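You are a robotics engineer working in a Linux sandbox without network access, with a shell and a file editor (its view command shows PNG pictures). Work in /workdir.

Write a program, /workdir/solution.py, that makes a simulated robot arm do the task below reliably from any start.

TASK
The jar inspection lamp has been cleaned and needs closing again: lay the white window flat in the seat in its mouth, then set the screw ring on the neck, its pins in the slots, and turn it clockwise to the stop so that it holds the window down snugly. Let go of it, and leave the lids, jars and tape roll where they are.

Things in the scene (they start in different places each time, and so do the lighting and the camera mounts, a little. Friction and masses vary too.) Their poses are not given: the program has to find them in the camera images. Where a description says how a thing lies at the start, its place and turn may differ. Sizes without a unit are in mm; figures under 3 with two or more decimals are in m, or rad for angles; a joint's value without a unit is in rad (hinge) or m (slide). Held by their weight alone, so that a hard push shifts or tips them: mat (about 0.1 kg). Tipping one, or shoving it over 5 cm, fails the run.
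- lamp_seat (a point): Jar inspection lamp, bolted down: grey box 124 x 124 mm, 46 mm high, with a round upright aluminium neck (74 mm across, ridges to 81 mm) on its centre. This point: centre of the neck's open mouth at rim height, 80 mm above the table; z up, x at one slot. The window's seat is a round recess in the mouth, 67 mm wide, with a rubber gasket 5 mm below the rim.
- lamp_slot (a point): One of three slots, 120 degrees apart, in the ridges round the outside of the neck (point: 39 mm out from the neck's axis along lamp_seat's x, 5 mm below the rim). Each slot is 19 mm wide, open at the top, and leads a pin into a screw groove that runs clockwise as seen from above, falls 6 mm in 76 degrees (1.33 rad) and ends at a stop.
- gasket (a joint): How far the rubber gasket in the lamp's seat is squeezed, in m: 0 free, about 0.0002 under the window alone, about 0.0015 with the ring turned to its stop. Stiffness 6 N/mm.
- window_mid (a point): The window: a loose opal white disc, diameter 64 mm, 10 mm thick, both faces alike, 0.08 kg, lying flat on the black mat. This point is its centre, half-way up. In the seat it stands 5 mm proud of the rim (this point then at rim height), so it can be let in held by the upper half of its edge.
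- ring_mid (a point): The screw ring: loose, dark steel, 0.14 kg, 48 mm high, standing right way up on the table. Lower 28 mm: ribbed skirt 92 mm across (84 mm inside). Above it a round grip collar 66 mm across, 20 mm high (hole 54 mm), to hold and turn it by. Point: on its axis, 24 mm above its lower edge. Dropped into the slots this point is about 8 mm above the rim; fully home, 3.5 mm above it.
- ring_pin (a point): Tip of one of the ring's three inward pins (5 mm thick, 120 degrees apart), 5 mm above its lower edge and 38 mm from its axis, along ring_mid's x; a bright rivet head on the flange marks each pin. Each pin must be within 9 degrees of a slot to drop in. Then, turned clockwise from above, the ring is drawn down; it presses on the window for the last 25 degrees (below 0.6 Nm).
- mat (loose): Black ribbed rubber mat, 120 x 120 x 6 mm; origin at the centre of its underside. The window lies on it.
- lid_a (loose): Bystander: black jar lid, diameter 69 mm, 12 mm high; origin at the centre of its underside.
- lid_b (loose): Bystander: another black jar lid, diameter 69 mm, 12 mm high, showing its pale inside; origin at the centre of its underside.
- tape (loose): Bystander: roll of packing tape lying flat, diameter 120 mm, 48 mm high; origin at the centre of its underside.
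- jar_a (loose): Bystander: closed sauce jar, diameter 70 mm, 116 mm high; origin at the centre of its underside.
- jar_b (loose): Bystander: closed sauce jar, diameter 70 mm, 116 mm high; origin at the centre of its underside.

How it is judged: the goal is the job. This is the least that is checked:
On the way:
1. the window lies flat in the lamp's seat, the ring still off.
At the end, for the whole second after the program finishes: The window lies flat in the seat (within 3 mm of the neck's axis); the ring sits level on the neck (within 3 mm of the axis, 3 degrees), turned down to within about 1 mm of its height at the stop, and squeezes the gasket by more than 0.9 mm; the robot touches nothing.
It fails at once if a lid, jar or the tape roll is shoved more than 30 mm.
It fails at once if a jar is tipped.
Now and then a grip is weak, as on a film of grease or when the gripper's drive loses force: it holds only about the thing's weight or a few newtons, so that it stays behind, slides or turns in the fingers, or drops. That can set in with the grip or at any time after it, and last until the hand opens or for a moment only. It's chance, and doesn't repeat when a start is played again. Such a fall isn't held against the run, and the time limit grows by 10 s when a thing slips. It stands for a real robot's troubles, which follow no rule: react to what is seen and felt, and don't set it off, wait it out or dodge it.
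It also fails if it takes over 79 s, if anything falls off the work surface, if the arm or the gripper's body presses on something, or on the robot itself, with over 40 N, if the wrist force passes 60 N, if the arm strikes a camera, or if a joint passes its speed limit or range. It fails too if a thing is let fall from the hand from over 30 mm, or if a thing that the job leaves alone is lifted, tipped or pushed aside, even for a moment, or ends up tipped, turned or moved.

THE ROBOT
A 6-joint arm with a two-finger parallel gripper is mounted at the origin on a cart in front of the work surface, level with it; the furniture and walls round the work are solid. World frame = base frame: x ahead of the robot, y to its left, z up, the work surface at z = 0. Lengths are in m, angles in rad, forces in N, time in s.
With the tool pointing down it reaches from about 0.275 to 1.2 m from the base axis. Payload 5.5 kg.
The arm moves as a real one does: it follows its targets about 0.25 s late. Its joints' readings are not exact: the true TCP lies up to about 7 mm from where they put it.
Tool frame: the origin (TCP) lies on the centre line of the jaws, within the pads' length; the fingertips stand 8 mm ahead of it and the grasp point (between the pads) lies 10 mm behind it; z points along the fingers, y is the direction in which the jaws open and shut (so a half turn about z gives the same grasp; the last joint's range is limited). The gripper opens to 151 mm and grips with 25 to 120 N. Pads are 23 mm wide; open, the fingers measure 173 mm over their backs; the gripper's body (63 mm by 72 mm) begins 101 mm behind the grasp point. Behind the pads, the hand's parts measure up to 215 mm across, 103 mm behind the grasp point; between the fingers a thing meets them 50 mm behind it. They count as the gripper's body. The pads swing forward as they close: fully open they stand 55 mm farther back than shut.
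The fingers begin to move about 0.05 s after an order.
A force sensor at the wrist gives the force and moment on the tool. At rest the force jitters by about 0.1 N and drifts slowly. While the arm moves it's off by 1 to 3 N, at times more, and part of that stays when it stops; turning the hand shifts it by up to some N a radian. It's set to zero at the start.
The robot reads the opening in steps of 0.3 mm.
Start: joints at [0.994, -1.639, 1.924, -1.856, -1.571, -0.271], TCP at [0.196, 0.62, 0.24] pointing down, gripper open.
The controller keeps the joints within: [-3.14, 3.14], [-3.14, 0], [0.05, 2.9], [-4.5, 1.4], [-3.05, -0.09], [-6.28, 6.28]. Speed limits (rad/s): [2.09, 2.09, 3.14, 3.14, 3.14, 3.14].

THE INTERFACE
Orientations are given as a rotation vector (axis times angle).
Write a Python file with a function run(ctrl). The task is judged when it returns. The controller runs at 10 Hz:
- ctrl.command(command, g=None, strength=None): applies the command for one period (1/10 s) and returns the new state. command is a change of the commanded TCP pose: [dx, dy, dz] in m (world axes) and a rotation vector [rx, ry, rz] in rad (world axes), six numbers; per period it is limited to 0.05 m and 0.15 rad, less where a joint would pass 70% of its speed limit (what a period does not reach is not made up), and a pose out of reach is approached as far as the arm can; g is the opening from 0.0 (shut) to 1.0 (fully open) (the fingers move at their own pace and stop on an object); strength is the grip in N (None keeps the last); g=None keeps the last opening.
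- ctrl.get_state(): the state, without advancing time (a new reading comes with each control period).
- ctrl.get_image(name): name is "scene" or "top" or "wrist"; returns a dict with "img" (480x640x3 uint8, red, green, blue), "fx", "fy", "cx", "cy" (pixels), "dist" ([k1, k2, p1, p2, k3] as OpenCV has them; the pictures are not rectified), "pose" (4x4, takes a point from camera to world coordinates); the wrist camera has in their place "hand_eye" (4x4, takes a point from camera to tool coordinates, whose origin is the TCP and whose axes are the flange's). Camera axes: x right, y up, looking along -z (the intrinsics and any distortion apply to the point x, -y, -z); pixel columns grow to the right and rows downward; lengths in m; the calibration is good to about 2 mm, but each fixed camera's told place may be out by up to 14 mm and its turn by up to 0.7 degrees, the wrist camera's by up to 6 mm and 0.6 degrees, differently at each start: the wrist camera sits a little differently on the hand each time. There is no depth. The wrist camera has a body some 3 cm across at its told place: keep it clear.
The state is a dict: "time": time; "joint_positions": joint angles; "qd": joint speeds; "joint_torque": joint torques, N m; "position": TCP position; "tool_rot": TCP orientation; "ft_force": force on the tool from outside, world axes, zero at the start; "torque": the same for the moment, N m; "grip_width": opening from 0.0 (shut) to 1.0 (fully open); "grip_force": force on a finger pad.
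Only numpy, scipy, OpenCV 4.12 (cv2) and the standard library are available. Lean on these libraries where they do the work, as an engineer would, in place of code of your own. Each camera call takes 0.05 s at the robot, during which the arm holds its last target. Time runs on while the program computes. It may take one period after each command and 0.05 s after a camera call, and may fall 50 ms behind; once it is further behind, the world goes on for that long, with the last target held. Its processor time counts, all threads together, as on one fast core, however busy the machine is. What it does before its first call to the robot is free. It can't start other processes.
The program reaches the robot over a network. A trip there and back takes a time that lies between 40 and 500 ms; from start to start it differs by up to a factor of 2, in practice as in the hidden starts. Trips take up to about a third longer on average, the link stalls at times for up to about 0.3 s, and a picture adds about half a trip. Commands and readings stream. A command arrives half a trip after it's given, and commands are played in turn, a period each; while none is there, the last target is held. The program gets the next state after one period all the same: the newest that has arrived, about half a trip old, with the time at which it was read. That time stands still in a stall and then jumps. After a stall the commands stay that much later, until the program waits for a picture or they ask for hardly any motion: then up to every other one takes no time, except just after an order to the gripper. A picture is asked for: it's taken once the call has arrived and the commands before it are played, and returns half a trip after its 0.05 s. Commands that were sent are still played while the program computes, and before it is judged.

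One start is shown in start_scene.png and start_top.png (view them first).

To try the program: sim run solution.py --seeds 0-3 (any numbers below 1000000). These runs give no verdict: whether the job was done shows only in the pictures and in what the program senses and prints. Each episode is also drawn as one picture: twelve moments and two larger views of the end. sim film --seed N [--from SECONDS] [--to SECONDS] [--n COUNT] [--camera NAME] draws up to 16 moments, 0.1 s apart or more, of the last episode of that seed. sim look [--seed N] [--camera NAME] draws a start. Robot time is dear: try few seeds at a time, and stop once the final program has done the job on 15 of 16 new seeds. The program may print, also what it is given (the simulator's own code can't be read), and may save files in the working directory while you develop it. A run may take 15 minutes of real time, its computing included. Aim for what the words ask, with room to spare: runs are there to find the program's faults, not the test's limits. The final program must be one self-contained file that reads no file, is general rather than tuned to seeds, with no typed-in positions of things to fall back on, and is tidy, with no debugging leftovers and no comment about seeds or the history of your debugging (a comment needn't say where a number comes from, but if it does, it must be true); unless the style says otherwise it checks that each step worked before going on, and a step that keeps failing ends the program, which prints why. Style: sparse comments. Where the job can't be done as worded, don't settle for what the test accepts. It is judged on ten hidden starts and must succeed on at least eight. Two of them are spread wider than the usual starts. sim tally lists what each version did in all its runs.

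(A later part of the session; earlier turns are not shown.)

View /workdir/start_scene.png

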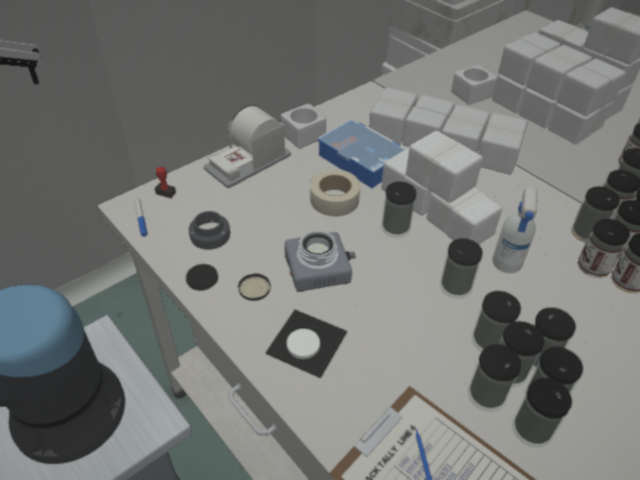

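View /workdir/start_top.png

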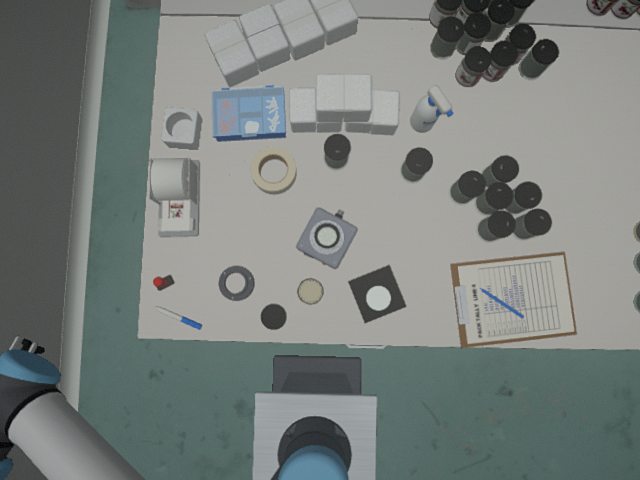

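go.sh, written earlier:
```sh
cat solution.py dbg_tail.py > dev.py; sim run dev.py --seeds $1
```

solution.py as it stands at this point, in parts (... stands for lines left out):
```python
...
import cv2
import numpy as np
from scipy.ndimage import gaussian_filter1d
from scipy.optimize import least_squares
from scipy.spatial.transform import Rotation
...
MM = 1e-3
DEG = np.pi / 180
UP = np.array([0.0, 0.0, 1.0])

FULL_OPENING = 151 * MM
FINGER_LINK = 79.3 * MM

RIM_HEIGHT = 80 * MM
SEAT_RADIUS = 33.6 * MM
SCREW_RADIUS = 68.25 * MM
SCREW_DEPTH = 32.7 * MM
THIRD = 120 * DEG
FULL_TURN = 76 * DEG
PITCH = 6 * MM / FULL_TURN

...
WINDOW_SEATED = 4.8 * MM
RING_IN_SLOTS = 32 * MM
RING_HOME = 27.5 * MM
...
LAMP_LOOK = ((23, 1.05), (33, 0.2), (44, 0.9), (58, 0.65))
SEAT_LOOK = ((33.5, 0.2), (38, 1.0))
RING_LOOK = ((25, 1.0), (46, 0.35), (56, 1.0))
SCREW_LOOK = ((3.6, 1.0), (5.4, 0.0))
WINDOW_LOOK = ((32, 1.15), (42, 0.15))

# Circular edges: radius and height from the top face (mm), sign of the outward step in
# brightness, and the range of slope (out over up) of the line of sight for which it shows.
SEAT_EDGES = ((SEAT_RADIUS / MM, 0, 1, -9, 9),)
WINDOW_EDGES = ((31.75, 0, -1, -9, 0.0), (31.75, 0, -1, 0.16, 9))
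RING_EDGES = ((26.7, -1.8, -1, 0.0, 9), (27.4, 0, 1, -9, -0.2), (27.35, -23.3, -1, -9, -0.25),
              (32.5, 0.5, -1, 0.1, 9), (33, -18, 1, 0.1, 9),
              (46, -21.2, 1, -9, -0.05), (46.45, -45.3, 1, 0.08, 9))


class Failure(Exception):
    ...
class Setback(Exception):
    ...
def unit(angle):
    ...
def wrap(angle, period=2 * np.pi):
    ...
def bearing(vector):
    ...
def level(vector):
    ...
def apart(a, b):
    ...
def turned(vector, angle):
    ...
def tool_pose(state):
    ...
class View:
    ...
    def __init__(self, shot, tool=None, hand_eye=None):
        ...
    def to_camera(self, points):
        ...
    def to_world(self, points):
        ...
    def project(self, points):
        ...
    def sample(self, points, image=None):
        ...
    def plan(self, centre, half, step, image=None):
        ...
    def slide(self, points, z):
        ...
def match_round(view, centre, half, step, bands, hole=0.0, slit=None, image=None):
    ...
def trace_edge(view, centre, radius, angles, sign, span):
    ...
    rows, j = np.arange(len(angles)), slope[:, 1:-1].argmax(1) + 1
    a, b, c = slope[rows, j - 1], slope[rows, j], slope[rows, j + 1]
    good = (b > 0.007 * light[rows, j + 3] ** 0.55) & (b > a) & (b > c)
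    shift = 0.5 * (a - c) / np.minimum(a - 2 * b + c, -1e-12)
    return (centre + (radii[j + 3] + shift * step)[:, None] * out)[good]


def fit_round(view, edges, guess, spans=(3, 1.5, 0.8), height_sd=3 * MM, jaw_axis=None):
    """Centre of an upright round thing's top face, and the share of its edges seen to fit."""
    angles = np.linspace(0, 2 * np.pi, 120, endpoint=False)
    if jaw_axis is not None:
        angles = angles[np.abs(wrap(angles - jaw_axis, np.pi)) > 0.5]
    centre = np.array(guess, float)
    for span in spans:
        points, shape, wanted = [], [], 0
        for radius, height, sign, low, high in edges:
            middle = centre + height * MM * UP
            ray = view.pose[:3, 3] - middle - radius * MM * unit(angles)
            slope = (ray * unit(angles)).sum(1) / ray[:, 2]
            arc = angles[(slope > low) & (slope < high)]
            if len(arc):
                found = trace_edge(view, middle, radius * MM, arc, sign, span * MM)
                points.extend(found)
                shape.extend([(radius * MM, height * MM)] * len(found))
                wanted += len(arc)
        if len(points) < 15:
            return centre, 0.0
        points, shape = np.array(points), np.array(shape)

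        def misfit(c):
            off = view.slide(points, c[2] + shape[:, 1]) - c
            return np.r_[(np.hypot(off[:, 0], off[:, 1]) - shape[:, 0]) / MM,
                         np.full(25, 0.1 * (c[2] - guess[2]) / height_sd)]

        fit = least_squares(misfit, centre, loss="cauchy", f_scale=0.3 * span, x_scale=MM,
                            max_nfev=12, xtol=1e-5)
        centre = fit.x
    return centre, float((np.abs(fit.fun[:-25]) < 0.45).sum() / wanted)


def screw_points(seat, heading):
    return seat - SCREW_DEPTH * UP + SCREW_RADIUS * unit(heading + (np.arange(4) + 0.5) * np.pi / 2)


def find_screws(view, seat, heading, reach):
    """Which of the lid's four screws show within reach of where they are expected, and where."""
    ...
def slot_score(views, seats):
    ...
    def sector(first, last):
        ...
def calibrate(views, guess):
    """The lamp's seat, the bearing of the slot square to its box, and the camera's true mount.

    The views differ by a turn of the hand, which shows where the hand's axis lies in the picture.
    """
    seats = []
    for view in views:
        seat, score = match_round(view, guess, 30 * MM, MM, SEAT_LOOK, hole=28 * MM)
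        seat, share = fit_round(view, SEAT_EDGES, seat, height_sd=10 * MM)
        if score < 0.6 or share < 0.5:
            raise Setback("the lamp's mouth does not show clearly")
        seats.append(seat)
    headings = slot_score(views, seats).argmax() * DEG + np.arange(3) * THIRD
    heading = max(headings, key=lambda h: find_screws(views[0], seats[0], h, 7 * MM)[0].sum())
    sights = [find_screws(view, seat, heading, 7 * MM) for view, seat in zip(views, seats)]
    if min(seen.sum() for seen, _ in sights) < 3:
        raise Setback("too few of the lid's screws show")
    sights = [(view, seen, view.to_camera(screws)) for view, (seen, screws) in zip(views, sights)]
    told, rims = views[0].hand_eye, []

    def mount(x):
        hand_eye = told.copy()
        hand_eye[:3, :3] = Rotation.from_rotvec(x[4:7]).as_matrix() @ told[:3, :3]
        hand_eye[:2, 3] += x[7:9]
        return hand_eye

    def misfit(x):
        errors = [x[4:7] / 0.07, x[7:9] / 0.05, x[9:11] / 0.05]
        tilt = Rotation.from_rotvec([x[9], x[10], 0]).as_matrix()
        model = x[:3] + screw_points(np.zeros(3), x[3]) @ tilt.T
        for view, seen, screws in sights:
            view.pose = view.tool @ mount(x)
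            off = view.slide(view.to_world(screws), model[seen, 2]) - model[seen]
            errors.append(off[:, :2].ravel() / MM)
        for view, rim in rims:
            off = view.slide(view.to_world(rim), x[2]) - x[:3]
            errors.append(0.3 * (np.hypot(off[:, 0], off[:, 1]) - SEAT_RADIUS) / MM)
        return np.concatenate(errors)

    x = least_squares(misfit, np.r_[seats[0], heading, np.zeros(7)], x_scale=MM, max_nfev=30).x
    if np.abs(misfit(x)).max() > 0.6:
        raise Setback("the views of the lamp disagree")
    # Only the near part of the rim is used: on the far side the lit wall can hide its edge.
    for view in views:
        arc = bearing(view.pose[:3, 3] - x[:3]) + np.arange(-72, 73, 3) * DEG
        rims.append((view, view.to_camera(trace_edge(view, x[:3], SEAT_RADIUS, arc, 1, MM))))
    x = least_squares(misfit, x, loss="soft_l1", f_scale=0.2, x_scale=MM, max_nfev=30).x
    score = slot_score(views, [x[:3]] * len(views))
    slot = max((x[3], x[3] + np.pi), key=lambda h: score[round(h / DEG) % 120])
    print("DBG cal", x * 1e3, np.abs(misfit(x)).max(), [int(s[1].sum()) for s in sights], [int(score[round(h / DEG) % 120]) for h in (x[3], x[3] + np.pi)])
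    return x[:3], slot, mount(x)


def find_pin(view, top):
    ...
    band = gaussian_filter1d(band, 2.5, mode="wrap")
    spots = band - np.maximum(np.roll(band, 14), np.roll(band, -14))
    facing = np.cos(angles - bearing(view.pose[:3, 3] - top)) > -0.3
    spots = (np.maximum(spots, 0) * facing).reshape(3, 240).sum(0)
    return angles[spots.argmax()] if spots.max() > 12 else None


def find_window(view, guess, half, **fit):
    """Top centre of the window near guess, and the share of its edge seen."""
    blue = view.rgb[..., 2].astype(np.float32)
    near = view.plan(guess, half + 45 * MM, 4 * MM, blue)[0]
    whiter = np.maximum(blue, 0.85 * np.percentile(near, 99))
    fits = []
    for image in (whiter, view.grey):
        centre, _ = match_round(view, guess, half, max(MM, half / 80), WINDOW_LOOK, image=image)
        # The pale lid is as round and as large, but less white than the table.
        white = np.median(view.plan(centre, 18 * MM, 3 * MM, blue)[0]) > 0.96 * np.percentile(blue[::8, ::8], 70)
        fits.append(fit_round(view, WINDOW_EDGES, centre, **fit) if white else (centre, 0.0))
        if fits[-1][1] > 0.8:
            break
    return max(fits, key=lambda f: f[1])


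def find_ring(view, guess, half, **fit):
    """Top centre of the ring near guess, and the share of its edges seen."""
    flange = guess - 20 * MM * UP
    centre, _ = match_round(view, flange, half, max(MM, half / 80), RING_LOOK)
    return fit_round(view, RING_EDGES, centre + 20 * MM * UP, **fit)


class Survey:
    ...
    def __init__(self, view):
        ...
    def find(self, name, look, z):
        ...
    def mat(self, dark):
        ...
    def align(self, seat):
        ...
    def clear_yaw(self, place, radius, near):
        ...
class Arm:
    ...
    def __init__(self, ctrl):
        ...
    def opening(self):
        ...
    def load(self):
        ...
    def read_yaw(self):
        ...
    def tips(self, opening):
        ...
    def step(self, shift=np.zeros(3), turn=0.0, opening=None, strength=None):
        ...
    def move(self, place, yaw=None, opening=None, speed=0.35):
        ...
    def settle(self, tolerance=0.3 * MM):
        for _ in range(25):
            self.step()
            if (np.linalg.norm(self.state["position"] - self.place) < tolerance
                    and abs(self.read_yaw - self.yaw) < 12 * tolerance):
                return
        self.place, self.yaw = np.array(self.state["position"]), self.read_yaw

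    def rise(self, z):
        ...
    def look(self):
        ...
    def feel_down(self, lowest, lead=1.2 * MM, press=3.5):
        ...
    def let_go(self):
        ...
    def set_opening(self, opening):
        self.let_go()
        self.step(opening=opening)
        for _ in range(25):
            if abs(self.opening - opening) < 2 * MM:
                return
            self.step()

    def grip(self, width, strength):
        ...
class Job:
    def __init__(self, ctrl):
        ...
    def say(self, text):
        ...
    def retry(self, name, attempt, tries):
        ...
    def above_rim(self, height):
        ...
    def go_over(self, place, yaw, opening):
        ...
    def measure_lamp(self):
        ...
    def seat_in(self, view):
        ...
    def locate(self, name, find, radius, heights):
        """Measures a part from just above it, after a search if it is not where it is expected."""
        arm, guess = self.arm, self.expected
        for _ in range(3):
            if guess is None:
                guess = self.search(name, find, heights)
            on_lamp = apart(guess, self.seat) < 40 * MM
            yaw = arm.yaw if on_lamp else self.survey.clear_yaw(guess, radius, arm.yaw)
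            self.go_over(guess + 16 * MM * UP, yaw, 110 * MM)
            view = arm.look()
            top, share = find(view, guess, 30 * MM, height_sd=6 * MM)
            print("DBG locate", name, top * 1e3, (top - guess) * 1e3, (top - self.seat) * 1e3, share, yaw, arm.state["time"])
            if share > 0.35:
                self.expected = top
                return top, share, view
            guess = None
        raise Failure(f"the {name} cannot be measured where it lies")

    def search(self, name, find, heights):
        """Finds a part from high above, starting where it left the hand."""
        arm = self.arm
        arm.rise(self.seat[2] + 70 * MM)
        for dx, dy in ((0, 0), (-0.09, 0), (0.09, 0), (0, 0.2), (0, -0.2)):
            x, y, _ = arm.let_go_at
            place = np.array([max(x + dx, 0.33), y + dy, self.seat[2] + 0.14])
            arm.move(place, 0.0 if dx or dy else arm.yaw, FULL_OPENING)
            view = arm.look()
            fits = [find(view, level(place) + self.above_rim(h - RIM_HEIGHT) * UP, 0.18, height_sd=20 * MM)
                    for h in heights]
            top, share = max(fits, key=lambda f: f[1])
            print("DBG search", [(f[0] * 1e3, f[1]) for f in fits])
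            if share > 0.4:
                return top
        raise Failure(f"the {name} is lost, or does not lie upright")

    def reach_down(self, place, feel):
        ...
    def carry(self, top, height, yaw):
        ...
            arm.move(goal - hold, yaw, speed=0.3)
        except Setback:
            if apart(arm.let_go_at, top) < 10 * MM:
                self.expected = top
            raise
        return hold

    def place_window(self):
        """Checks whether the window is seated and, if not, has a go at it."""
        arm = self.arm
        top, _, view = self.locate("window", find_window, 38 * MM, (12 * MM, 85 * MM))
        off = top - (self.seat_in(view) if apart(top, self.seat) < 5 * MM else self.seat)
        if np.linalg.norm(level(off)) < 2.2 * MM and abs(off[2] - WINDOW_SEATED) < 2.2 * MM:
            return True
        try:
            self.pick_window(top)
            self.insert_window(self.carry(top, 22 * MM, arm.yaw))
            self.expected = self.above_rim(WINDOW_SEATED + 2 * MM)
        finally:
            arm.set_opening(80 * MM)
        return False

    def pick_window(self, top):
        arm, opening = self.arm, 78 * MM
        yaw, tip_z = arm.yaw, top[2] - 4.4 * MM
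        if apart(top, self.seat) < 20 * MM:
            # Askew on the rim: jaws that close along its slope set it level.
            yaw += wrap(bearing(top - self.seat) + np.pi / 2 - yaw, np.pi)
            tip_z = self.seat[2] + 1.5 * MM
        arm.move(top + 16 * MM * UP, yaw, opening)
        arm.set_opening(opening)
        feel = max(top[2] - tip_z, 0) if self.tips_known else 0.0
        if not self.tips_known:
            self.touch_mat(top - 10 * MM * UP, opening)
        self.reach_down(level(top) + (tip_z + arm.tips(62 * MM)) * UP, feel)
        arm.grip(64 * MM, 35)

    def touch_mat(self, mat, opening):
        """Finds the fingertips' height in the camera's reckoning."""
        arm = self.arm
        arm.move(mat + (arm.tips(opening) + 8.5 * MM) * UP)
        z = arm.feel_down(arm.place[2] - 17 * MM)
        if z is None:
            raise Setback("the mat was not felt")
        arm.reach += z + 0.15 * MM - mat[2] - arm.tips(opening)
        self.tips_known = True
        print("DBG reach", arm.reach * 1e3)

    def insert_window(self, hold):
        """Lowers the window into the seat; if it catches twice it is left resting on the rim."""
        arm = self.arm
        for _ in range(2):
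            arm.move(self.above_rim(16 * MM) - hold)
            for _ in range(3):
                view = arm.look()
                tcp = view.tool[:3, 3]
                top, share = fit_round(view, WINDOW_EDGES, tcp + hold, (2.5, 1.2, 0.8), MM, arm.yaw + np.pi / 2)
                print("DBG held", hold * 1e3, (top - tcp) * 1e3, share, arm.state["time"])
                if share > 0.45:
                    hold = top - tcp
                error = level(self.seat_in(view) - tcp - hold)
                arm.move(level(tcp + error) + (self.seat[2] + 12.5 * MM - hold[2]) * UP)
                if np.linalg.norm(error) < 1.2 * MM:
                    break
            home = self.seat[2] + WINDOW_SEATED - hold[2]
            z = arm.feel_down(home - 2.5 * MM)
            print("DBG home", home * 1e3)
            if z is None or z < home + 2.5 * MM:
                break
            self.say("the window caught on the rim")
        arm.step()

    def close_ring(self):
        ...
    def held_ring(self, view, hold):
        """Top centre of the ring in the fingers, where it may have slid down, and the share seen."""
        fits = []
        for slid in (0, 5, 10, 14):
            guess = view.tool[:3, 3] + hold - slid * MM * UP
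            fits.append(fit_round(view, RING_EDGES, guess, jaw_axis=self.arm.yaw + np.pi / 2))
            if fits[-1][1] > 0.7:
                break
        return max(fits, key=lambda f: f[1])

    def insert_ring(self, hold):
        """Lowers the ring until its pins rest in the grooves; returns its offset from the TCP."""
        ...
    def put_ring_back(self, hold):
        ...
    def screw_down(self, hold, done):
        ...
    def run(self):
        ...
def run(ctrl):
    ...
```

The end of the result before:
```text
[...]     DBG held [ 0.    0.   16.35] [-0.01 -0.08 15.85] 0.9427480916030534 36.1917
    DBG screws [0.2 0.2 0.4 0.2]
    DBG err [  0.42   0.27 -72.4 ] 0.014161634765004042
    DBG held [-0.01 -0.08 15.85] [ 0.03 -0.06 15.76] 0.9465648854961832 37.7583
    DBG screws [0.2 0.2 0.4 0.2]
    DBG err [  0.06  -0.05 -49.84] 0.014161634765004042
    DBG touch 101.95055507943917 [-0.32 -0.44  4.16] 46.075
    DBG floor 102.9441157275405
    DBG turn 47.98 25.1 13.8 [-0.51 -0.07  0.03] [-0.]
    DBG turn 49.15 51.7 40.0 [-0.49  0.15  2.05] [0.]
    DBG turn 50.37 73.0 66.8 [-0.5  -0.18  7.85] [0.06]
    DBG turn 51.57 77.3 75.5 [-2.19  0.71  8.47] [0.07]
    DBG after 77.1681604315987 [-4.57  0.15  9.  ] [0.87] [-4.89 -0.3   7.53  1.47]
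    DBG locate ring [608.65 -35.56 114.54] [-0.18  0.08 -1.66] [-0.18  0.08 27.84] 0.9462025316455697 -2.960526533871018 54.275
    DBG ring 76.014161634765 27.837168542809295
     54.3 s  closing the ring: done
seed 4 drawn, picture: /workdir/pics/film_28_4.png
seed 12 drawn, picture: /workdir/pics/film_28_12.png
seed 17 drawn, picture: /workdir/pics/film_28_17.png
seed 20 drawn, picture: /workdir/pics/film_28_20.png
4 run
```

```bash
cd /workdir; python3 - <<'E'
import pickle,cv2,numpy as np
o=[]
for f,ks in(('d/r85110.pk',(3,4,5)),('d/r53914.pk',(4,5,6))):
    r=pickle.load(open(f,'rb'))
    o.append(np.hstack([cv2.resize(r['im'][k][1]['img'][130:370,170:410,::-1],None,fx=2.6,fy=2.6,interpolation=cv2.INTER_CUBIC) for k in ks]))
    for a,s in r['st'][-8:]: print(round(s['time'],2),(s['position']*1e3).round(2),s['ft_force'].round(1),round(s['grip_width']*151,1),round(s['grip_force'],1))
cv2.imwrite('m.png',np.vstack(o))
E
```

View /workdir/m.png

```text
27.98 [559.98  -5.59  86.38] [-22.6 -17.1  49.2] 61.5 45.2
28.07 [559.99  -5.59  86.4 ] [-22.8 -17.2  49.2] 61.5 45.2
28.18 [559.98  -5.58  86.39] [-22.7 -17.2  49.2] 61.5 45.2
28.27 [559.97  -5.58  86.37] [-22.7 -17.3  49.1] 61.5 45.2
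28.38 [559.96  -5.57  86.36] [-22.6 -17.   49.2] 61.5 45.2
28.48 [559.99  -5.6   86.39] [-22.6 -17.2  49. ] 61.5 45.2
28.58 [559.98  -5.61  86.39] [-22.5 -17.2  49.1] 61.5 45.2
28.68 [560.    -5.59  86.39] [-22.7 -17.1  49.6] 61.5 45.2
39.26 [556.31  42.47  86.21] [-24.7  -5.5  46.3] 60.9 54.9
39.37 [556.31  42.48  86.2 ] [-24.8  -5.4  46.2] 60.9 54.9
39.46 [556.32  42.5   86.21] [-24.7  -5.4  46.4] 60.9 54.9
39.56 [556.31  42.49  86.22] [-24.8  -5.4  46.3] 60.9 54.9
39.66 [556.33  42.5   86.23] [-24.8  -5.5  46.3] 60.9 54.9
39.76 [556.32  42.48  86.23] [-24.8  -5.4  46.2] 60.9 54.9
39.86 [556.32  42.48  86.21] [-24.7  -5.3  46.3] 60.9 54.9
40.25 [556.32  42.49  86.21] [-24.8  -5.4  46.3] 60.9 54.9
```

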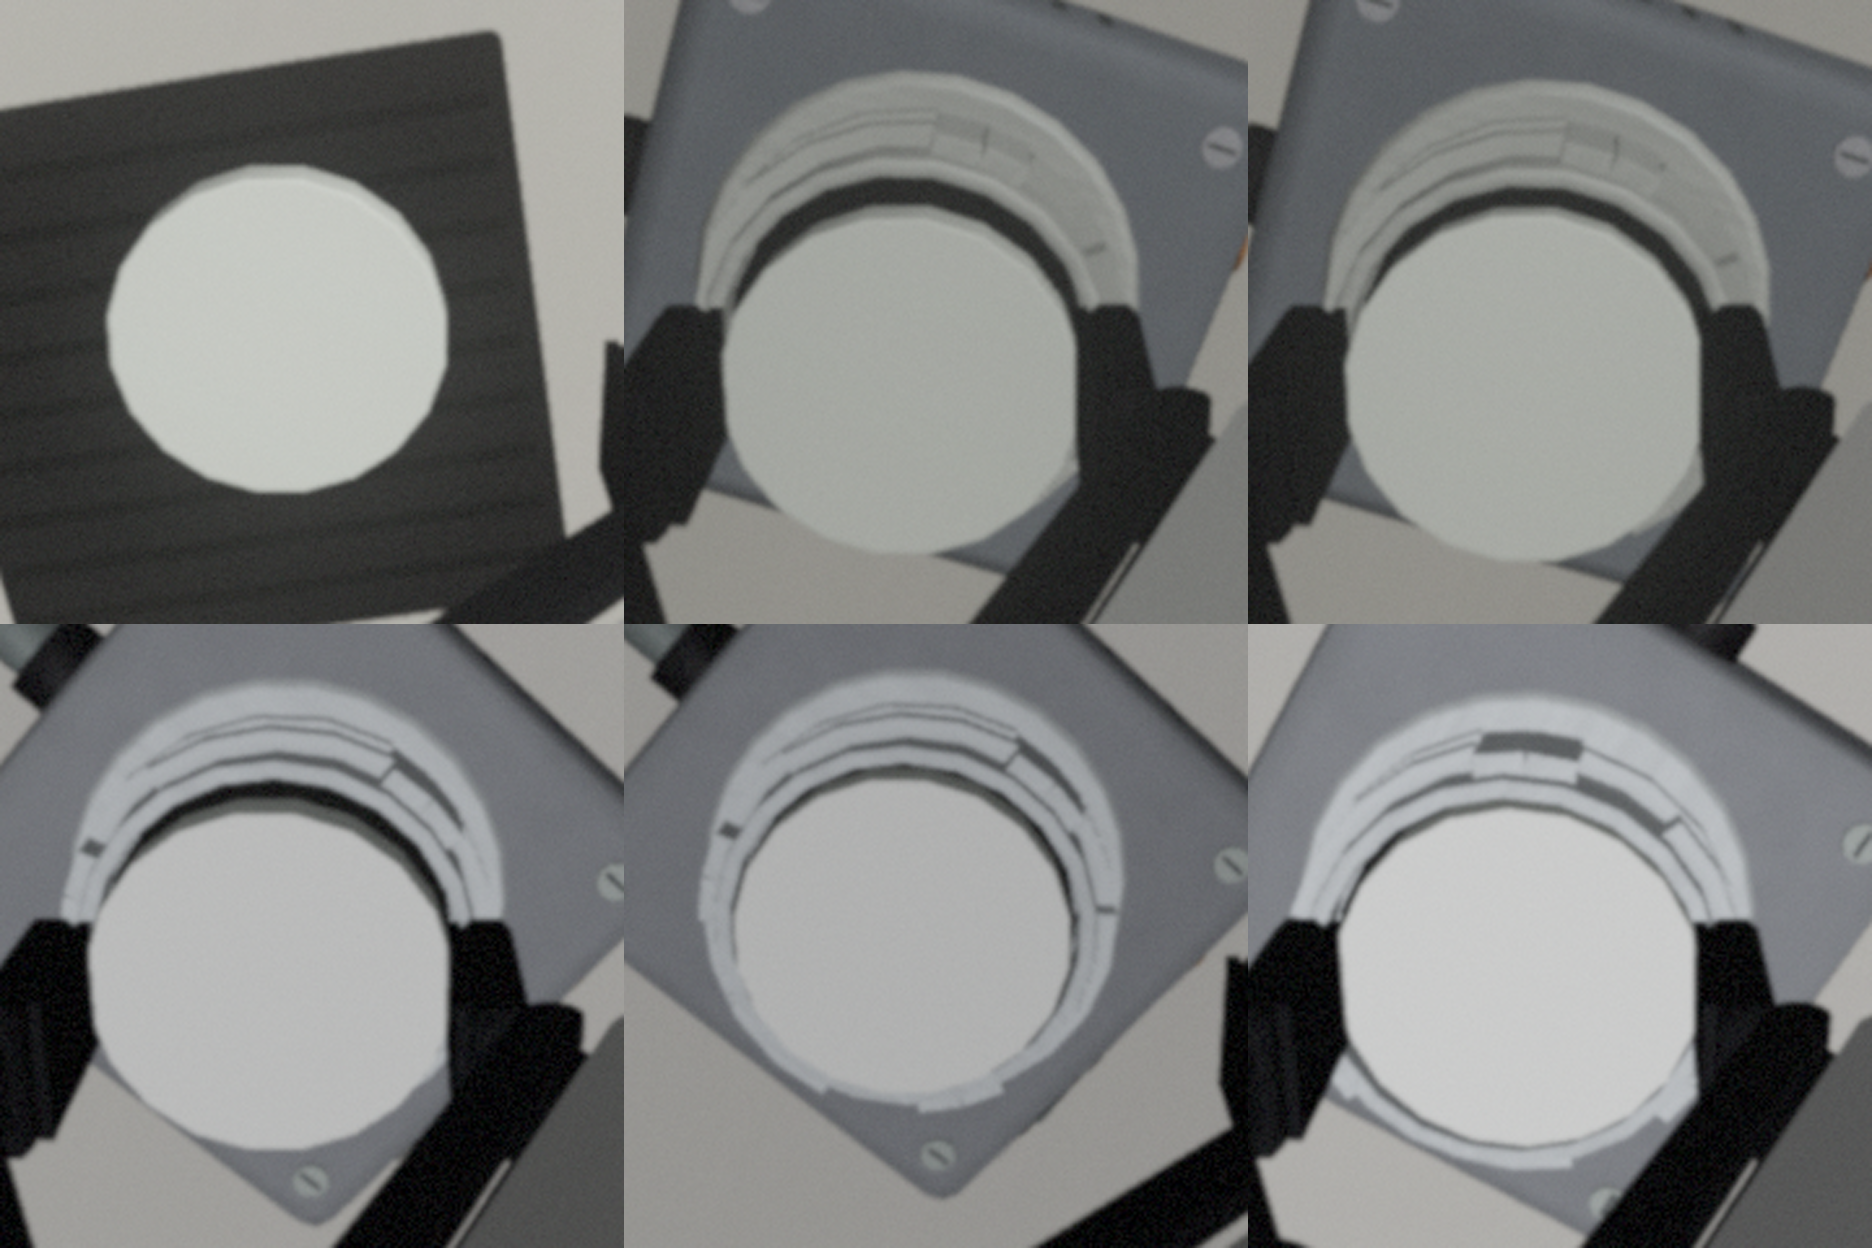

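```bash
cd /workdir; python3 - <<'E'
s=open('solution.py').read()
def R(a,b):
    global s
    assert a in s,a
    s=s.replace(a,b)
def B(a,b,n):
    global s
    i=s.index(a);j=s.index(b,i);s=s[:i]+n+s[j:]
R("WINDOW_EDGES = ((31.75, 0, -1, -9, 0.0), (31.75, 0, -1, 0.16, 9))","WINDOW_EDGES = ((31.75, 0, -1, -9, 0.02), (31.75, 0, -1, 0.16, 9), (31.5, -10, -1, 0.16, 9))")
R('''def fit_round(view, edges, guess, spans=(3, 1.5, 0.8), height_sd=3 * MM, jaw_axis=None):
    """Centre of an upright round thing's top face, and the share of its edges seen to fit."""''','''def fit_round(view, edges, guess, spans=(3, 1.5, 1, 0.8), slack=8 * MM, jaw_axis=None):
    """Centre of an upright round thing's top face, and the share of its edges seen to fit.

    Edges are sought within ever narrower spans (mm); only narrow spans may change the height.
    """''')
B("            return np.r_[(np.hypot(off","def screw_points",'''            return (np.hypot(off[:, 0], off[:, 1]) - shape[:, 0]) / MM

        options = dict(loss="cauchy", f_scale=0.3 * span, max_nfev=12, xtol=1e-5)
        if span > 1.2:
            fit = least_squares(lambda d: misfit(centre + np.r_[d, 0] * MM), np.zeros(2), **options)
            centre = centre + np.r_[fit.x, 0] * MM
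        else:
            room = np.array([1.0, 1.0, slack])
            fit = least_squares(misfit, centre, bounds=(guess - room, guess + room), x_scale=MM, **options)
            centre = fit.x
    return centre, float((np.abs(fit.fun) < 0.45).sum() / wanted)


''')
R("fit_round(view, SEAT_EDGES, seat, height_sd=10 * MM)","fit_round(view, SEAT_EDGES, seat, (3, 1.2, 0.8), 12 * MM)")
R("def find_window(view, guess, half, **fit):","def find_window(view, guess, half):")
R("WINDOW_EDGES, centre, **fit) if","WINDOW_EDGES, centre) if")
R("        if fits[-1][1] > 0.8:\n            break\n    return max(fits, key=lambda f: f[1])\n\n\ndef find_ring","        if fits[-1][1] > 0.7:\n            break\n    return max(fits, key=lambda f: f[1])\n\n\ndef find_ring")
R("def find_ring(view, guess, half, **fit):","def find_ring(view, guess, half):")
R("centre + 20 * MM * UP, **fit)","centre + 20 * MM * UP, (3, 1.2, 0.8), 14 * MM)")
R("30 * MM, height_sd=6 * MM)","30 * MM)")
R("0.18, height_sd=20 * MM)","0.18)")
R("(2.5, 1.2, 0.8), MM, arm.yaw","(2, 1, 0.8), 3.5 * MM, arm.yaw")
R("RING_EDGES, guess, jaw_axis=self.arm.yaw","RING_EDGES, guess, (3, 1.2, 0.8), 5 * MM, self.arm.yaw")
open('solution.py','w').write(s)
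E
cat > t_win.py <<'E'
from solution import *
import solution,pickle,time,sys,io,contextlib
np.set_printoptions(precision=2,suppress=True,linewidth=160)
for f in sys.argv[1:]:
    r=pickle.load(open(f,'rb'))['im'];S=Survey(View(r[0][1]));V=[View(im,tool_pose(s)) for n,im,s in r[1:3]]
    with contextlib.redirect_stdout(io.StringIO()): seat,slot,H=calibrate(V,S.lamp)
    S.align(seat);print(f);t=time.time()
    for k,(n,im,s) in list(enumerate(r))[3:]:
        v=View(im,tool_pose(s),H);tcp=v.tool[:3,3];yaw=bearing(v.tool[:3,0]);w=s['grip_width']*151;o=[]
        if apart(tcp,S.window)<.02: o=['mat',find_window(v,S.window,.03)]
        elif apart(tcp,S.ring)<.02: o=['ring',find_ring(v,S.ring,.03)]
        elif apart(tcp,seat)<.01 and w<63: o=['held',fit_round(v,WINDOW_EDGES,level(tcp)+(r[k][2]['position'][2]+seat[2]-.0643-.0169-.001)*UP,(2,1,.8),.0035,yaw+np.pi/2)]
        elif apart(tcp,seat)<.01 and w>100 and tcp[2]-seat[2]<.03: o=['seated',fit_round(v,WINDOW_EDGES,seat+WINDOW_SEATED*UP,(1.5,1,.8),.004)]
        elif apart(tcp,seat)<.01 and w>100: o=['home',find_ring(v,seat+.0295*UP,.03)]
        if o:print('  ',k,o[0],(o[1][0]-seat)*1e3,((o[1][0]-tcp)*1e3),round(o[1][1],2))
    print(time.time()-t)
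E
python3 t_win.py d/r85110.pk d/r53914.pk d/r37774.pk d/r68253.pk d/last.pk
```

```text
d/r85110.pk
   3 mat [-47.26 193.18 -63.53] [  0.77   1.18 -15.76] 0.95
   4 held [-0.9  -0.19 12.89] [-1.2  -0.12  5.27] 0.27
   5 held [-0.58  1.15  7.  ] [-2.3   1.35  2.81] 0.26
0.06808996200561523
d/r53914.pk
   3 mat [  36.76 -158.54  -63.96] [  0.71  -2.52 -15.94] 0.95
   4 held [-0.14  0.19 14.73] [-0.12  0.23  3.4 ] 0.93
   5 seated [0.27 0.34 3.95] [  0.22   0.36 -18.77] 0.78
   6 held [ 0.44 -0.8   1.17] [-0.37  0.15  1.36] 0.72
0.0750882625579834
d/r37774.pk
   3 mat [ -85.85 -158.79  -64.32] [  1.14  -2.8  -16.37] 0.94
   4 held [-0.19  0.14 14.91] [-0.11  0.16 -4.96] 0.94
   5 seated [0.06 0.31 4.27] [  0.06   0.3  -18.49] 0.8
   6 ring [-156.98  182.15  -32.74] [ -3.99   2.15 -16.8 ] 0.99
   9 home [-0.17 -0.21 27.63] [ -0.18  -0.21 -17.86] 0.95
0.12716460227966309
d/r68253.pk
   3 mat [-108.11  260.73  -64.  ] [ -0.12   2.71 -16.23] 0.97
   4 held [-0.26  0.24 14.82] [-0.18  0.19  3.56] 0.95
   5 seated [0.31 0.39 4.21] [  0.33   0.37 -18.75] 0.81
   6 ring [-134.94 -224.71  -32.68] [  0.07  -2.7  -16.89] 0.99
   9 home [-0.23  0.1  27.99] [ -0.22   0.1  -17.68] 0.95
0.1260082721710205
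d/last.pk
   3 mat [ -51.68 -247.03  -64.36] [ -0.71  -1.08 -16.34] 0.96
   4 held [-0.1   0.23 14.83] [-0.06  0.18 -1.05] 0.98
   5 seated [0.05 0.34 3.69] [  0.02   0.29 -17.05] 0.78
   6 ring [-18.17 247.46 -31.99] [ -0.22  -1.57 -15.97] 0.98
   9 home [-0.26 -0.21 28.16] [ -0.3   -0.25 -15.27] 0.9
0.1253061294555664
```

```bash
cd /workdir; python3 - <<'E'
s=open('solution.py').read()
def R(a,b):
    global s
    assert a in s,a
    s=s.replace(a,b)
def B(a,b,n):
    global s
    i=s.index(a);j=s.index(b,i);s=s[:i]+n+s[j:]
B("    def place_window","        try:\n            self.pick_window",'''    def is_seated(self, top):
        return apart(top, self.seat) < 2 * MM and -2.3 * MM < top[2] - self.seat[2] - WINDOW_SEATED < 1.3 * MM

    def spot_window(self, view, guess, half):
        """Like find_window, but also tries the seat, where the window barely stands out."""
        fits = []
        if apart(guess, self.seat) < half:
            top, share = fit_round(view, WINDOW_EDGES, self.above_rim(WINDOW_SEATED), (1.5, 1, 0.8), 4 * MM)
            if share > 0.5 and self.is_seated(top):
                return top, share
            fits.append(fit_round(view, WINDOW_EDGES, self.above_rim(7.5 * MM), (5, 3, 1.5, 1, 0.8), 4 * MM))
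        return max(fits + [find_window(view, guess, half)], key=lambda f: f[1])

    def place_window(self):
        """Checks whether the window is seated and, if not, has a go at it."""
        arm = self.arm
        top, share, _ = self.locate("window", self.spot_window, 38 * MM, (12 * MM, 88 * MM))
        if share > 0.5 and self.is_seated(top):
            return True
''')
R("tip_z = self.seat[2] + 1.5 * MM","tip_z = max(self.seat[2] + 1.5 * MM, top[2] - 5.5 * MM)")
R("""        arm.move(mat + (arm.tips(opening) + 8.5 * MM) * UP)
        z = arm.feel_down(arm.place[2] - 17 * MM)
        if z is None:""","""        if abs(mat[2] - self.above_rim(MAT_HEIGHT - RIM_HEIGHT)[2]) > 2.5 * MM:
            raise Setback("the window does not show at the height of the mat")
        arm.move(level(mat) + (MAT_HEIGHT + arm.tips(opening) + 8 * MM) * UP)
        z = arm.feel_down(arm.place[2] - 17 * MM)
        if z is None:""")
R("RIM_HEIGHT = 80 * MM\n","MAT_HEIGHT = 6 * MM\nRIM_HEIGHT = 80 * MM\n")
R("""        for _ in range(25):
            self.step()
            if (np.linalg.norm""","""        for _ in range(25):
            self.step()
            short = self.state["position"][2] - self.place[2]
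            if short > 0.7 * MM and self.load[2] > 25:
                self.step((short + 2 * MM) * UP)
                raise Setback("the hand met something on its way down")
            if (np.linalg.norm""")
open('solution.py','w').write(s)
E
sh go.sh 20,12,6,7,8,9 > o.txt; grep -vE 'screws|turn|err|picture' o.txt
```

```text
seed 20: ran (47.73 s, 0.21 s of it while the program computed)
  peaks (forces smoothed over 0.04 s; joint_speed as a share of its limit): {'wrist_N': 21.44, 'joint_speed': 0.44}
  printed:
    DBG file d/r85110.pk
    DBG cal [558.05  -5.49  84.1   25.12  -4.17   6.01   0.12   0.6   -0.51  -0.44  -3.56] 0.2805468972233438 [4, 4] [72, 11]
      6.9 s  measuring the lamp: done
    DBG locate window [510.78 187.7   20.54] [0.74 1.19 0.43] [-47.26 193.19 -63.57] 0.9473684210526315 -1.2217304763960306 10.0667
    DBG touch 8.00710167324014 [-4.94 -0.24  8.51] 13.175
    DBG reach 7.873232955336774
    DBG grip 61.46140583554378 35.07601596415043 [-4.14 -0.34 10.73  0.  ] 14.55
    DBG held [0.   0.   2.84] [-0.24  0.19  1.59] 0.9134615384615384 17.375
    DBG touch 86.90661301458206 [-2.16  0.72  4.29] 21.075
    DBG home 87.31541092641766
    DBG locate window [558.13  -5.24  88.84] [ 0.09  0.25 -2.07] [0.09 0.25 4.73] 0.7862595419847328 -1.2217304763960306 22.7833
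     22.8 s  seating the window: done
    DBG locate ring [ 548.07 -223.04   52.34] [-0.98 -1.55  0.24] [  -9.98 -217.55  -31.76] 0.9056603773584906 -0.8726646259971648 26.0583
    DBG ring 30.439293571246136 -31.759095913615962
    DBG grip 64.25510610079577 49.422083120807656 [0.41 0.62 7.16 0.  ] 27.85
    DBG held [ 0.    0.   14.32] [-0.1  -0.07 13.64] 0.9266409266409267 30.7667
    DBG held [-0.1  -0.07 13.64] [-0.08 -0.08 13.63] 0.9176029962546817 32.175
    DBG touch 101.91437901279313 [-1.37 -0.    5.79] 39.175
    DBG floor 102.4697391930082
    DBG after 77.16816434253607 [-4.26  0.36  9.54] [1.23] [-3.64 -0.54  7.78  1.6 ]
    DBG locate ring [557.96  -5.64 112.28] [-0.08 -0.15 -1.33] [-0.08 -0.15 28.17] 0.765625 -1.6990829770728508 46.325
    DBG ring 76.43929357124615 28.17413610044256
     46.3 s  closing the ring: done
seed 12: ran (50.18 s, 0.06 s of it while the program computed)
  peaks (forces smoothed over 0.04 s; joint_speed as a share of its limit): {'wrist_N': 22.23, 'joint_speed': 0.44}
  printed:
    DBG file d/r53914.pk
    DBG cal [ 555.54   43.43   86.39 5891.2    -5.2     0.58   -0.03   -0.61    0.01   -1.22   -5.63] 0.2855512834304616 [4, 4] [159, -6]
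      6.8 s  measuring the lamp: done
    DBG locate window [ 592.3  -115.13   22.45] [ 0.76 -2.55  0.06] [  36.76 -158.55  -63.94] 0.9534883720930233 -1.2217304763960306 10.0083
    DBG touch 8.2247367105655 [-4.47  2.39  9.05] 13.2167
    DBG reach 6.175584212587914
    DBG grip 61.46140583554378 34.71218302845955 [-5.54  2.71 12.79  0.  ] 14.8083
    DBG held [0.   0.   4.53] [-0.1   0.18  3.43] 0.9326923076923077 17.5833
    DBG touch 86.90468243751296 [-1.94  0.67  4.15] 21.875
    DBG home 87.7672869520237
    DBG locate window [555.76  43.76  90.34] [ 0.22  0.34 -2.85] [0.22 0.34 3.95] 0.7846153846153846 -1.2217304763960302 23.7583
     23.8 s  seating the window: done
    DBG locate ring [486.14 262.34  54.19] [-0.4   2.92 -0.21] [-69.4  218.92 -32.21] 0.9781931464174455 -1.5707963267948966 26.8333
    DBG ring 76.04086988822199 -32.207162318045356
    DBG grip 64.25510610079577 48.36672915797139 [-0.19 -0.01  8.17 -0.  ] 28.8333
    DBG held [ 0.    0.   16.02] [-0.   -0.12 15.68] 0.9132075471698113 32.0417
    DBG held [-0.   -0.12 15.68] [ 0.07 -0.05 15.43] 0.909433962264151 33.625
    DBG touch 102.29278497754458 [-1.38  0.69  5.77] 41.025
    DBG floor 102.9641566049512
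    DBG after 77.25247207434832 [-3.34  2.29  7.93] [0.95] [-2.89  2.11  6.83  1.69]
    DBG locate ring [555.26  43.59 114.36] [-0.28  0.17 -1.53] [-0.28  0.17 27.97] 0.9085173501577287 -3.6849112483315647 48.7417
    DBG ring 76.04086988822199 27.967009506229658
     48.7 s  closing the ring: done
seed 6: ran (58.98 s, 0.18 s of it while the program computed)
  peaks (forces smoothed over 0.04 s; joint_speed as a share of its limit): {'wrist_N': 21.86, 'joint_speed': 0.44}
  printed:
    DBG file d/r63106.pk
    DBG cal [ 581.29  -17.22   86.84 6130.99   -4.28    2.76    0.42    1.32   -2.13   -0.84   -4.69] 0.2483938469374412 [4, 4] [111, 0]
      7.4 s  measuring the lamp: done
    DBG locate window [555.92 180.19  23.23] [1.63 2.41 0.4 ] [-25.37 197.41 -63.6 ] 0.9701492537313433 -0.9599310885968813 11.0167
    DBG touch 8.139833862370583 [-5.76 -0.29 10.28] 14.825
    DBG reach 5.308491610527472
    DBG grip 63.416996021220164 5.184019133448601 [-0.18 -0.41 -0.31  0.01] 16.625
     17.0 s  seating the window: the grip is too weak
    DBG locate window [555.65 180.39  23.16] [-0.27  0.2  -0.07] [-25.64 197.61 -63.68] 0.9545454545454546 -0.9599310885968813 18.4417
    DBG grip 61.74077586206897 34.56360697746277 [-6.3  -0.39 13.46 -0.  ] 22.5417
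    DBG held [0.  0.  5.4] [-0.19  0.1   4.17] 0.9711538461538461 25.4417
    DBG touch 86.96978247518615 [-2.17  0.79  4.01] 30.1667
    DBG home 87.47305448080263
    DBG locate window [581.38 -17.01  91.16] [ 0.09  0.21 -2.48] [0.09 0.21 4.32] 0.7954545454545454 -0.9599310885968813 32.3833
     32.4 s  seating the window: done
    DBG locate ring [ 611.35 -187.54   54.85] [0.06 0.68 0.01] [  30.06 -170.32  -31.99] 0.9875389408099688 -1.3962634015954636 35.4
    DBG ring 31.28011947278524 -31.990424160089592
    DBG grip 64.25510610079577 49.23327052267268 [ 0.42 -0.29  6.64  0.01] 37.4083
    DBG held [ 0.    0.   16.88] [ 0.03  0.04 16.35] 0.9400749063670412 40.35
    DBG held [ 0.03  0.04 16.35] [-0.    0.05 16.26] 0.9438202247191011 41.9667
    DBG touch 101.77530607617464 [-1.04  0.57  5.34] 49.8667
    DBG floor 102.58004246586013
    DBG after 76.71836027852763 [-4.62 -0.37  9.18] [0.98] [-4.04 -0.5   7.28  1.56]
    DBG locate ring [581.07 -17.38 114.76] [-0.22 -0.16 -1.58] [-0.22 -0.16 27.92] 0.940625 -2.196985588291546 57.5333
    DBG ring 76.28011947278524 27.920827646428574
     57.5 s  closing the ring: done
seed 7: ran (50.39 s, 0.17 s of it while the program computed)
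  peaks (forces smoothed over 0.04 s; joint_speed as a share of its limit): {'wrist_N': 22.54, 'joint_speed': 0.44}
  printed:
    DBG file d/r56433.pk
    DBG cal [ 589.26   38.49   83.92 5957.46    1.55    5.43   -0.32    1.27    2.11   -1.76   -5.22] 0.26533379089536335 [4, 4] [120, 9]
      7.1 s  measuring the lamp: done
    DBG locate window [ 556.43 -194.67   19.79] [-2.83 -2.16 -0.13] [ -32.83 -233.16  -64.13] 0.9318181818181818 -1.2217304763960306 10.3917
    DBG touch 8.162150648732968 [-2.84  2.08  6.45] 13.775
    DBG reach 8.775603774950273
    DBG grip 61.46140583554378 34.88467991352081 [-4.35  2.58 11.27 -0.01] 15.375
    DBG held [0.   0.   1.93] [-0.16  0.21  0.73] 0.9433962264150944 18.3917
    DBG touch 87.12553685594165 [-1.63  0.3   3.83] 22.5
    DBG home 87.98202793771996
    DBG locate window [589.46  38.71  87.99] [ 0.2   0.22 -2.73] [0.2  0.22 4.07] 0.7819548872180451 -1.2217304763960306 24.3667
     24.4 s  seating the window: done
    DBG locate ring [466.5  245.8   51.38] [ 0.24  3.32 -0.54] [-122.76  207.32  -32.54] 0.9815384615384616 -1.3089969389957472 27.4167
    DBG ring -6.162489742000029 -32.53518450242373
    DBG grip 64.25510610079577 48.07632507523522 [-0.44  0.28  8.14 -0.01] 29.4083
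    DBG held [ 0.    0.   13.42] [ 0.03 -0.11 13.  ] 0.9166666666666666 32.7333
    DBG held [ 0.03 -0.11 13.  ] [ 0.04 -0.04 12.81] 0.9507575757575758 34.1833
    DBG touch 102.51511764631648 [-0.54  0.16  4.38] 41.3833
    DBG floor 103.10706691415606
    DBG after 77.42687373312619 [-4.8   0.5   9.16] [1.15] [-4.15  0.52  7.36  1.7 ]
    DBG locate ring [588.94  38.38 111.96] [-0.32 -0.1  -1.45] [-0.32 -0.1  28.05] 0.8975155279503105 -2.7648518670202495 48.9833
    DBG ring 76.33751025799992 28.048495414003686
     49.0 s  closing the ring: done
seed 8: ran (50.5 s, 0.15 s of it while the program computed)
  peaks (forces smoothed over 0.04 s; joint_speed as a share of its limit): {'wrist_N': 25.63, 'joint_speed': 0.44}
  printed:
    DBG file d/r34700.pk
    DBG cal [562.47  47.53  83.66 338.24   4.48   2.69  -0.38   2.57   2.85  -1.18  -5.4 ] 0.2774998034161015 [4, 4] [213, -18]
      7.0 s  measuring the lamp: done
    DBG locate window [433.16 187.12  19.6 ] [ 2.69 -1.41 -0.07] [-129.31  139.59  -64.07] 0.9545454545454546 -1.2217304763960306 10.2083
    DBG touch 7.689640016506276 [-4.32 -0.38  8.61] 13.7167
    DBG reach 8.49603593049546
    DBG grip 61.46140583554378 34.65841233730316 [-4.74  0.95 12.29 -0.01] 15.3083
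    DBG held [0.   0.   2.21] [-0.05  0.16  1.08] 0.9528301886792453 18.2333
    DBG touch 86.98749844815042 [-2.32 -0.23  4.08] 22.125
    DBG home 87.3849259165895
    DBG locate window [562.65  47.87  87.81] [ 0.18  0.34 -2.65] [0.18 0.34 4.15] 0.746268656716418 -1.2217304763960306 23.9917
     24.0 s  seating the window: done
    DBG locate ring [ 380.72 -251.71   50.94] [ 1.25 -2.24 -0.73] [-181.75 -299.24  -32.73] 0.990625 -0.6108652381980153 27.425
    DBG ring 49.879744257027625 -32.725870398901364
    DBG grip 64.25510610079577 48.91087920591872 [-0.37  1.27  8.81 -0.  ] 29.325
    DBG held [ 0.   0.  13.7] [ 0.04 -0.02 13.12] 0.9318181818181818 32.875
    DBG held [ 0.04 -0.02 13.12] [ 0.03 -0.01 13.1 ] 0.9318181818181818 34.325
    DBG touch 101.87344738439633 [-0.83  0.28  3.66] 41.4167
    DBG floor 102.5590295969712
    DBG after 77.42068934695892 [-3.26  1.12  9.37] [1.16] [-2.19  0.37  7.54  1.81]
    DBG locate ring [562.38  47.4  111.29] [-0.09 -0.13 -1.87] [-0.09 -0.13 27.63] 0.9813664596273292 -1.0957431264468813 49.1417
    DBG ring 76.37974425702764 27.628284005882033
     49.1 s  closing the ring: done
seed 9: ran (48.38 s, 0.1 s of it while the program computed)
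  peaks (forces smoothed over 0.04 s; joint_speed as a share of its limit): {'wrist_N': 22.01, 'joint_speed': 0.44}
  printed:
    DBG file d/r17185.pk
    DBG cal [611.18 -22.81  84.91 329.48   0.66  -7.07   0.47   2.53  -2.15  -1.58  -6.35] 0.25500441803086094 [4, 4] [132, -6]
      6.9 s  measuring the lamp: done
    DBG locate window [433.05 159.05  20.63] [-1.13 -1.14 -0.29] [-178.13  181.86  -64.29] 0.9548872180451128 -1.2217304763960306 10.275
    DBG touch 7.699479381556178 [-2.98 -0.38  6.11] 13.5667
    DBG reach 7.4739050934965725
    DBG grip 61.74077586206897 34.25080507993698 [-6.96 -0.54 14.12  0.  ] 14.8667
    DBG held [0.   0.   3.24] [0.03 0.06 2.19] 0.9523809523809523 17.9333
    DBG touch 87.12488584469206 [-2.12  0.89  4.41] 21.8417
    DBG home 87.52766545473938
    DBG locate window [611.49 -22.58  89.45] [ 0.32  0.22 -2.26] [0.32 0.22 4.54] 0.7894736842105263 -1.2217304763960308 23.5417
     23.5 s  seating the window: done
    DBG locate ring [ 467.08 -169.95   52.18] [-0.09 -3.14 -0.73] [-144.09 -147.14  -32.73] 0.990506329113924 -1.3962634015954636 26.4583
    DBG ring 42.378070116075115 -32.73073170570157
    DBG grip 64.25510610079577 48.32938547217054 [-0.88  0.29  8.8  -0.01] 28.2583
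    DBG held [ 0.    0.   14.72] [ 0.24 -0.14 11.46] 0.9461538461538461 31.175
    DBG held [ 0.25 -0.12 11.46] [ 0.22 -0.08 11.28] 0.943609022556391 32.475
    DBG touch 104.79404959493559 [-0.74  0.61  5.69] 39.3917
    DBG floor 105.63235004135409
    DBG after 77.44422074836619 [-3.95  0.63  9.76] [0.82] [-3.76 -0.23  8.63  1.38]
    DBG locate ring [611.13 -23.08 112.85] [-0.05 -0.28 -1.57] [-0.05 -0.28 27.93] 0.909375 -1.9514528181715594 46.9833
    DBG ring 76.37807011607511 27.9315162553799
     47.0 s  closing the ring: done
6 run
```

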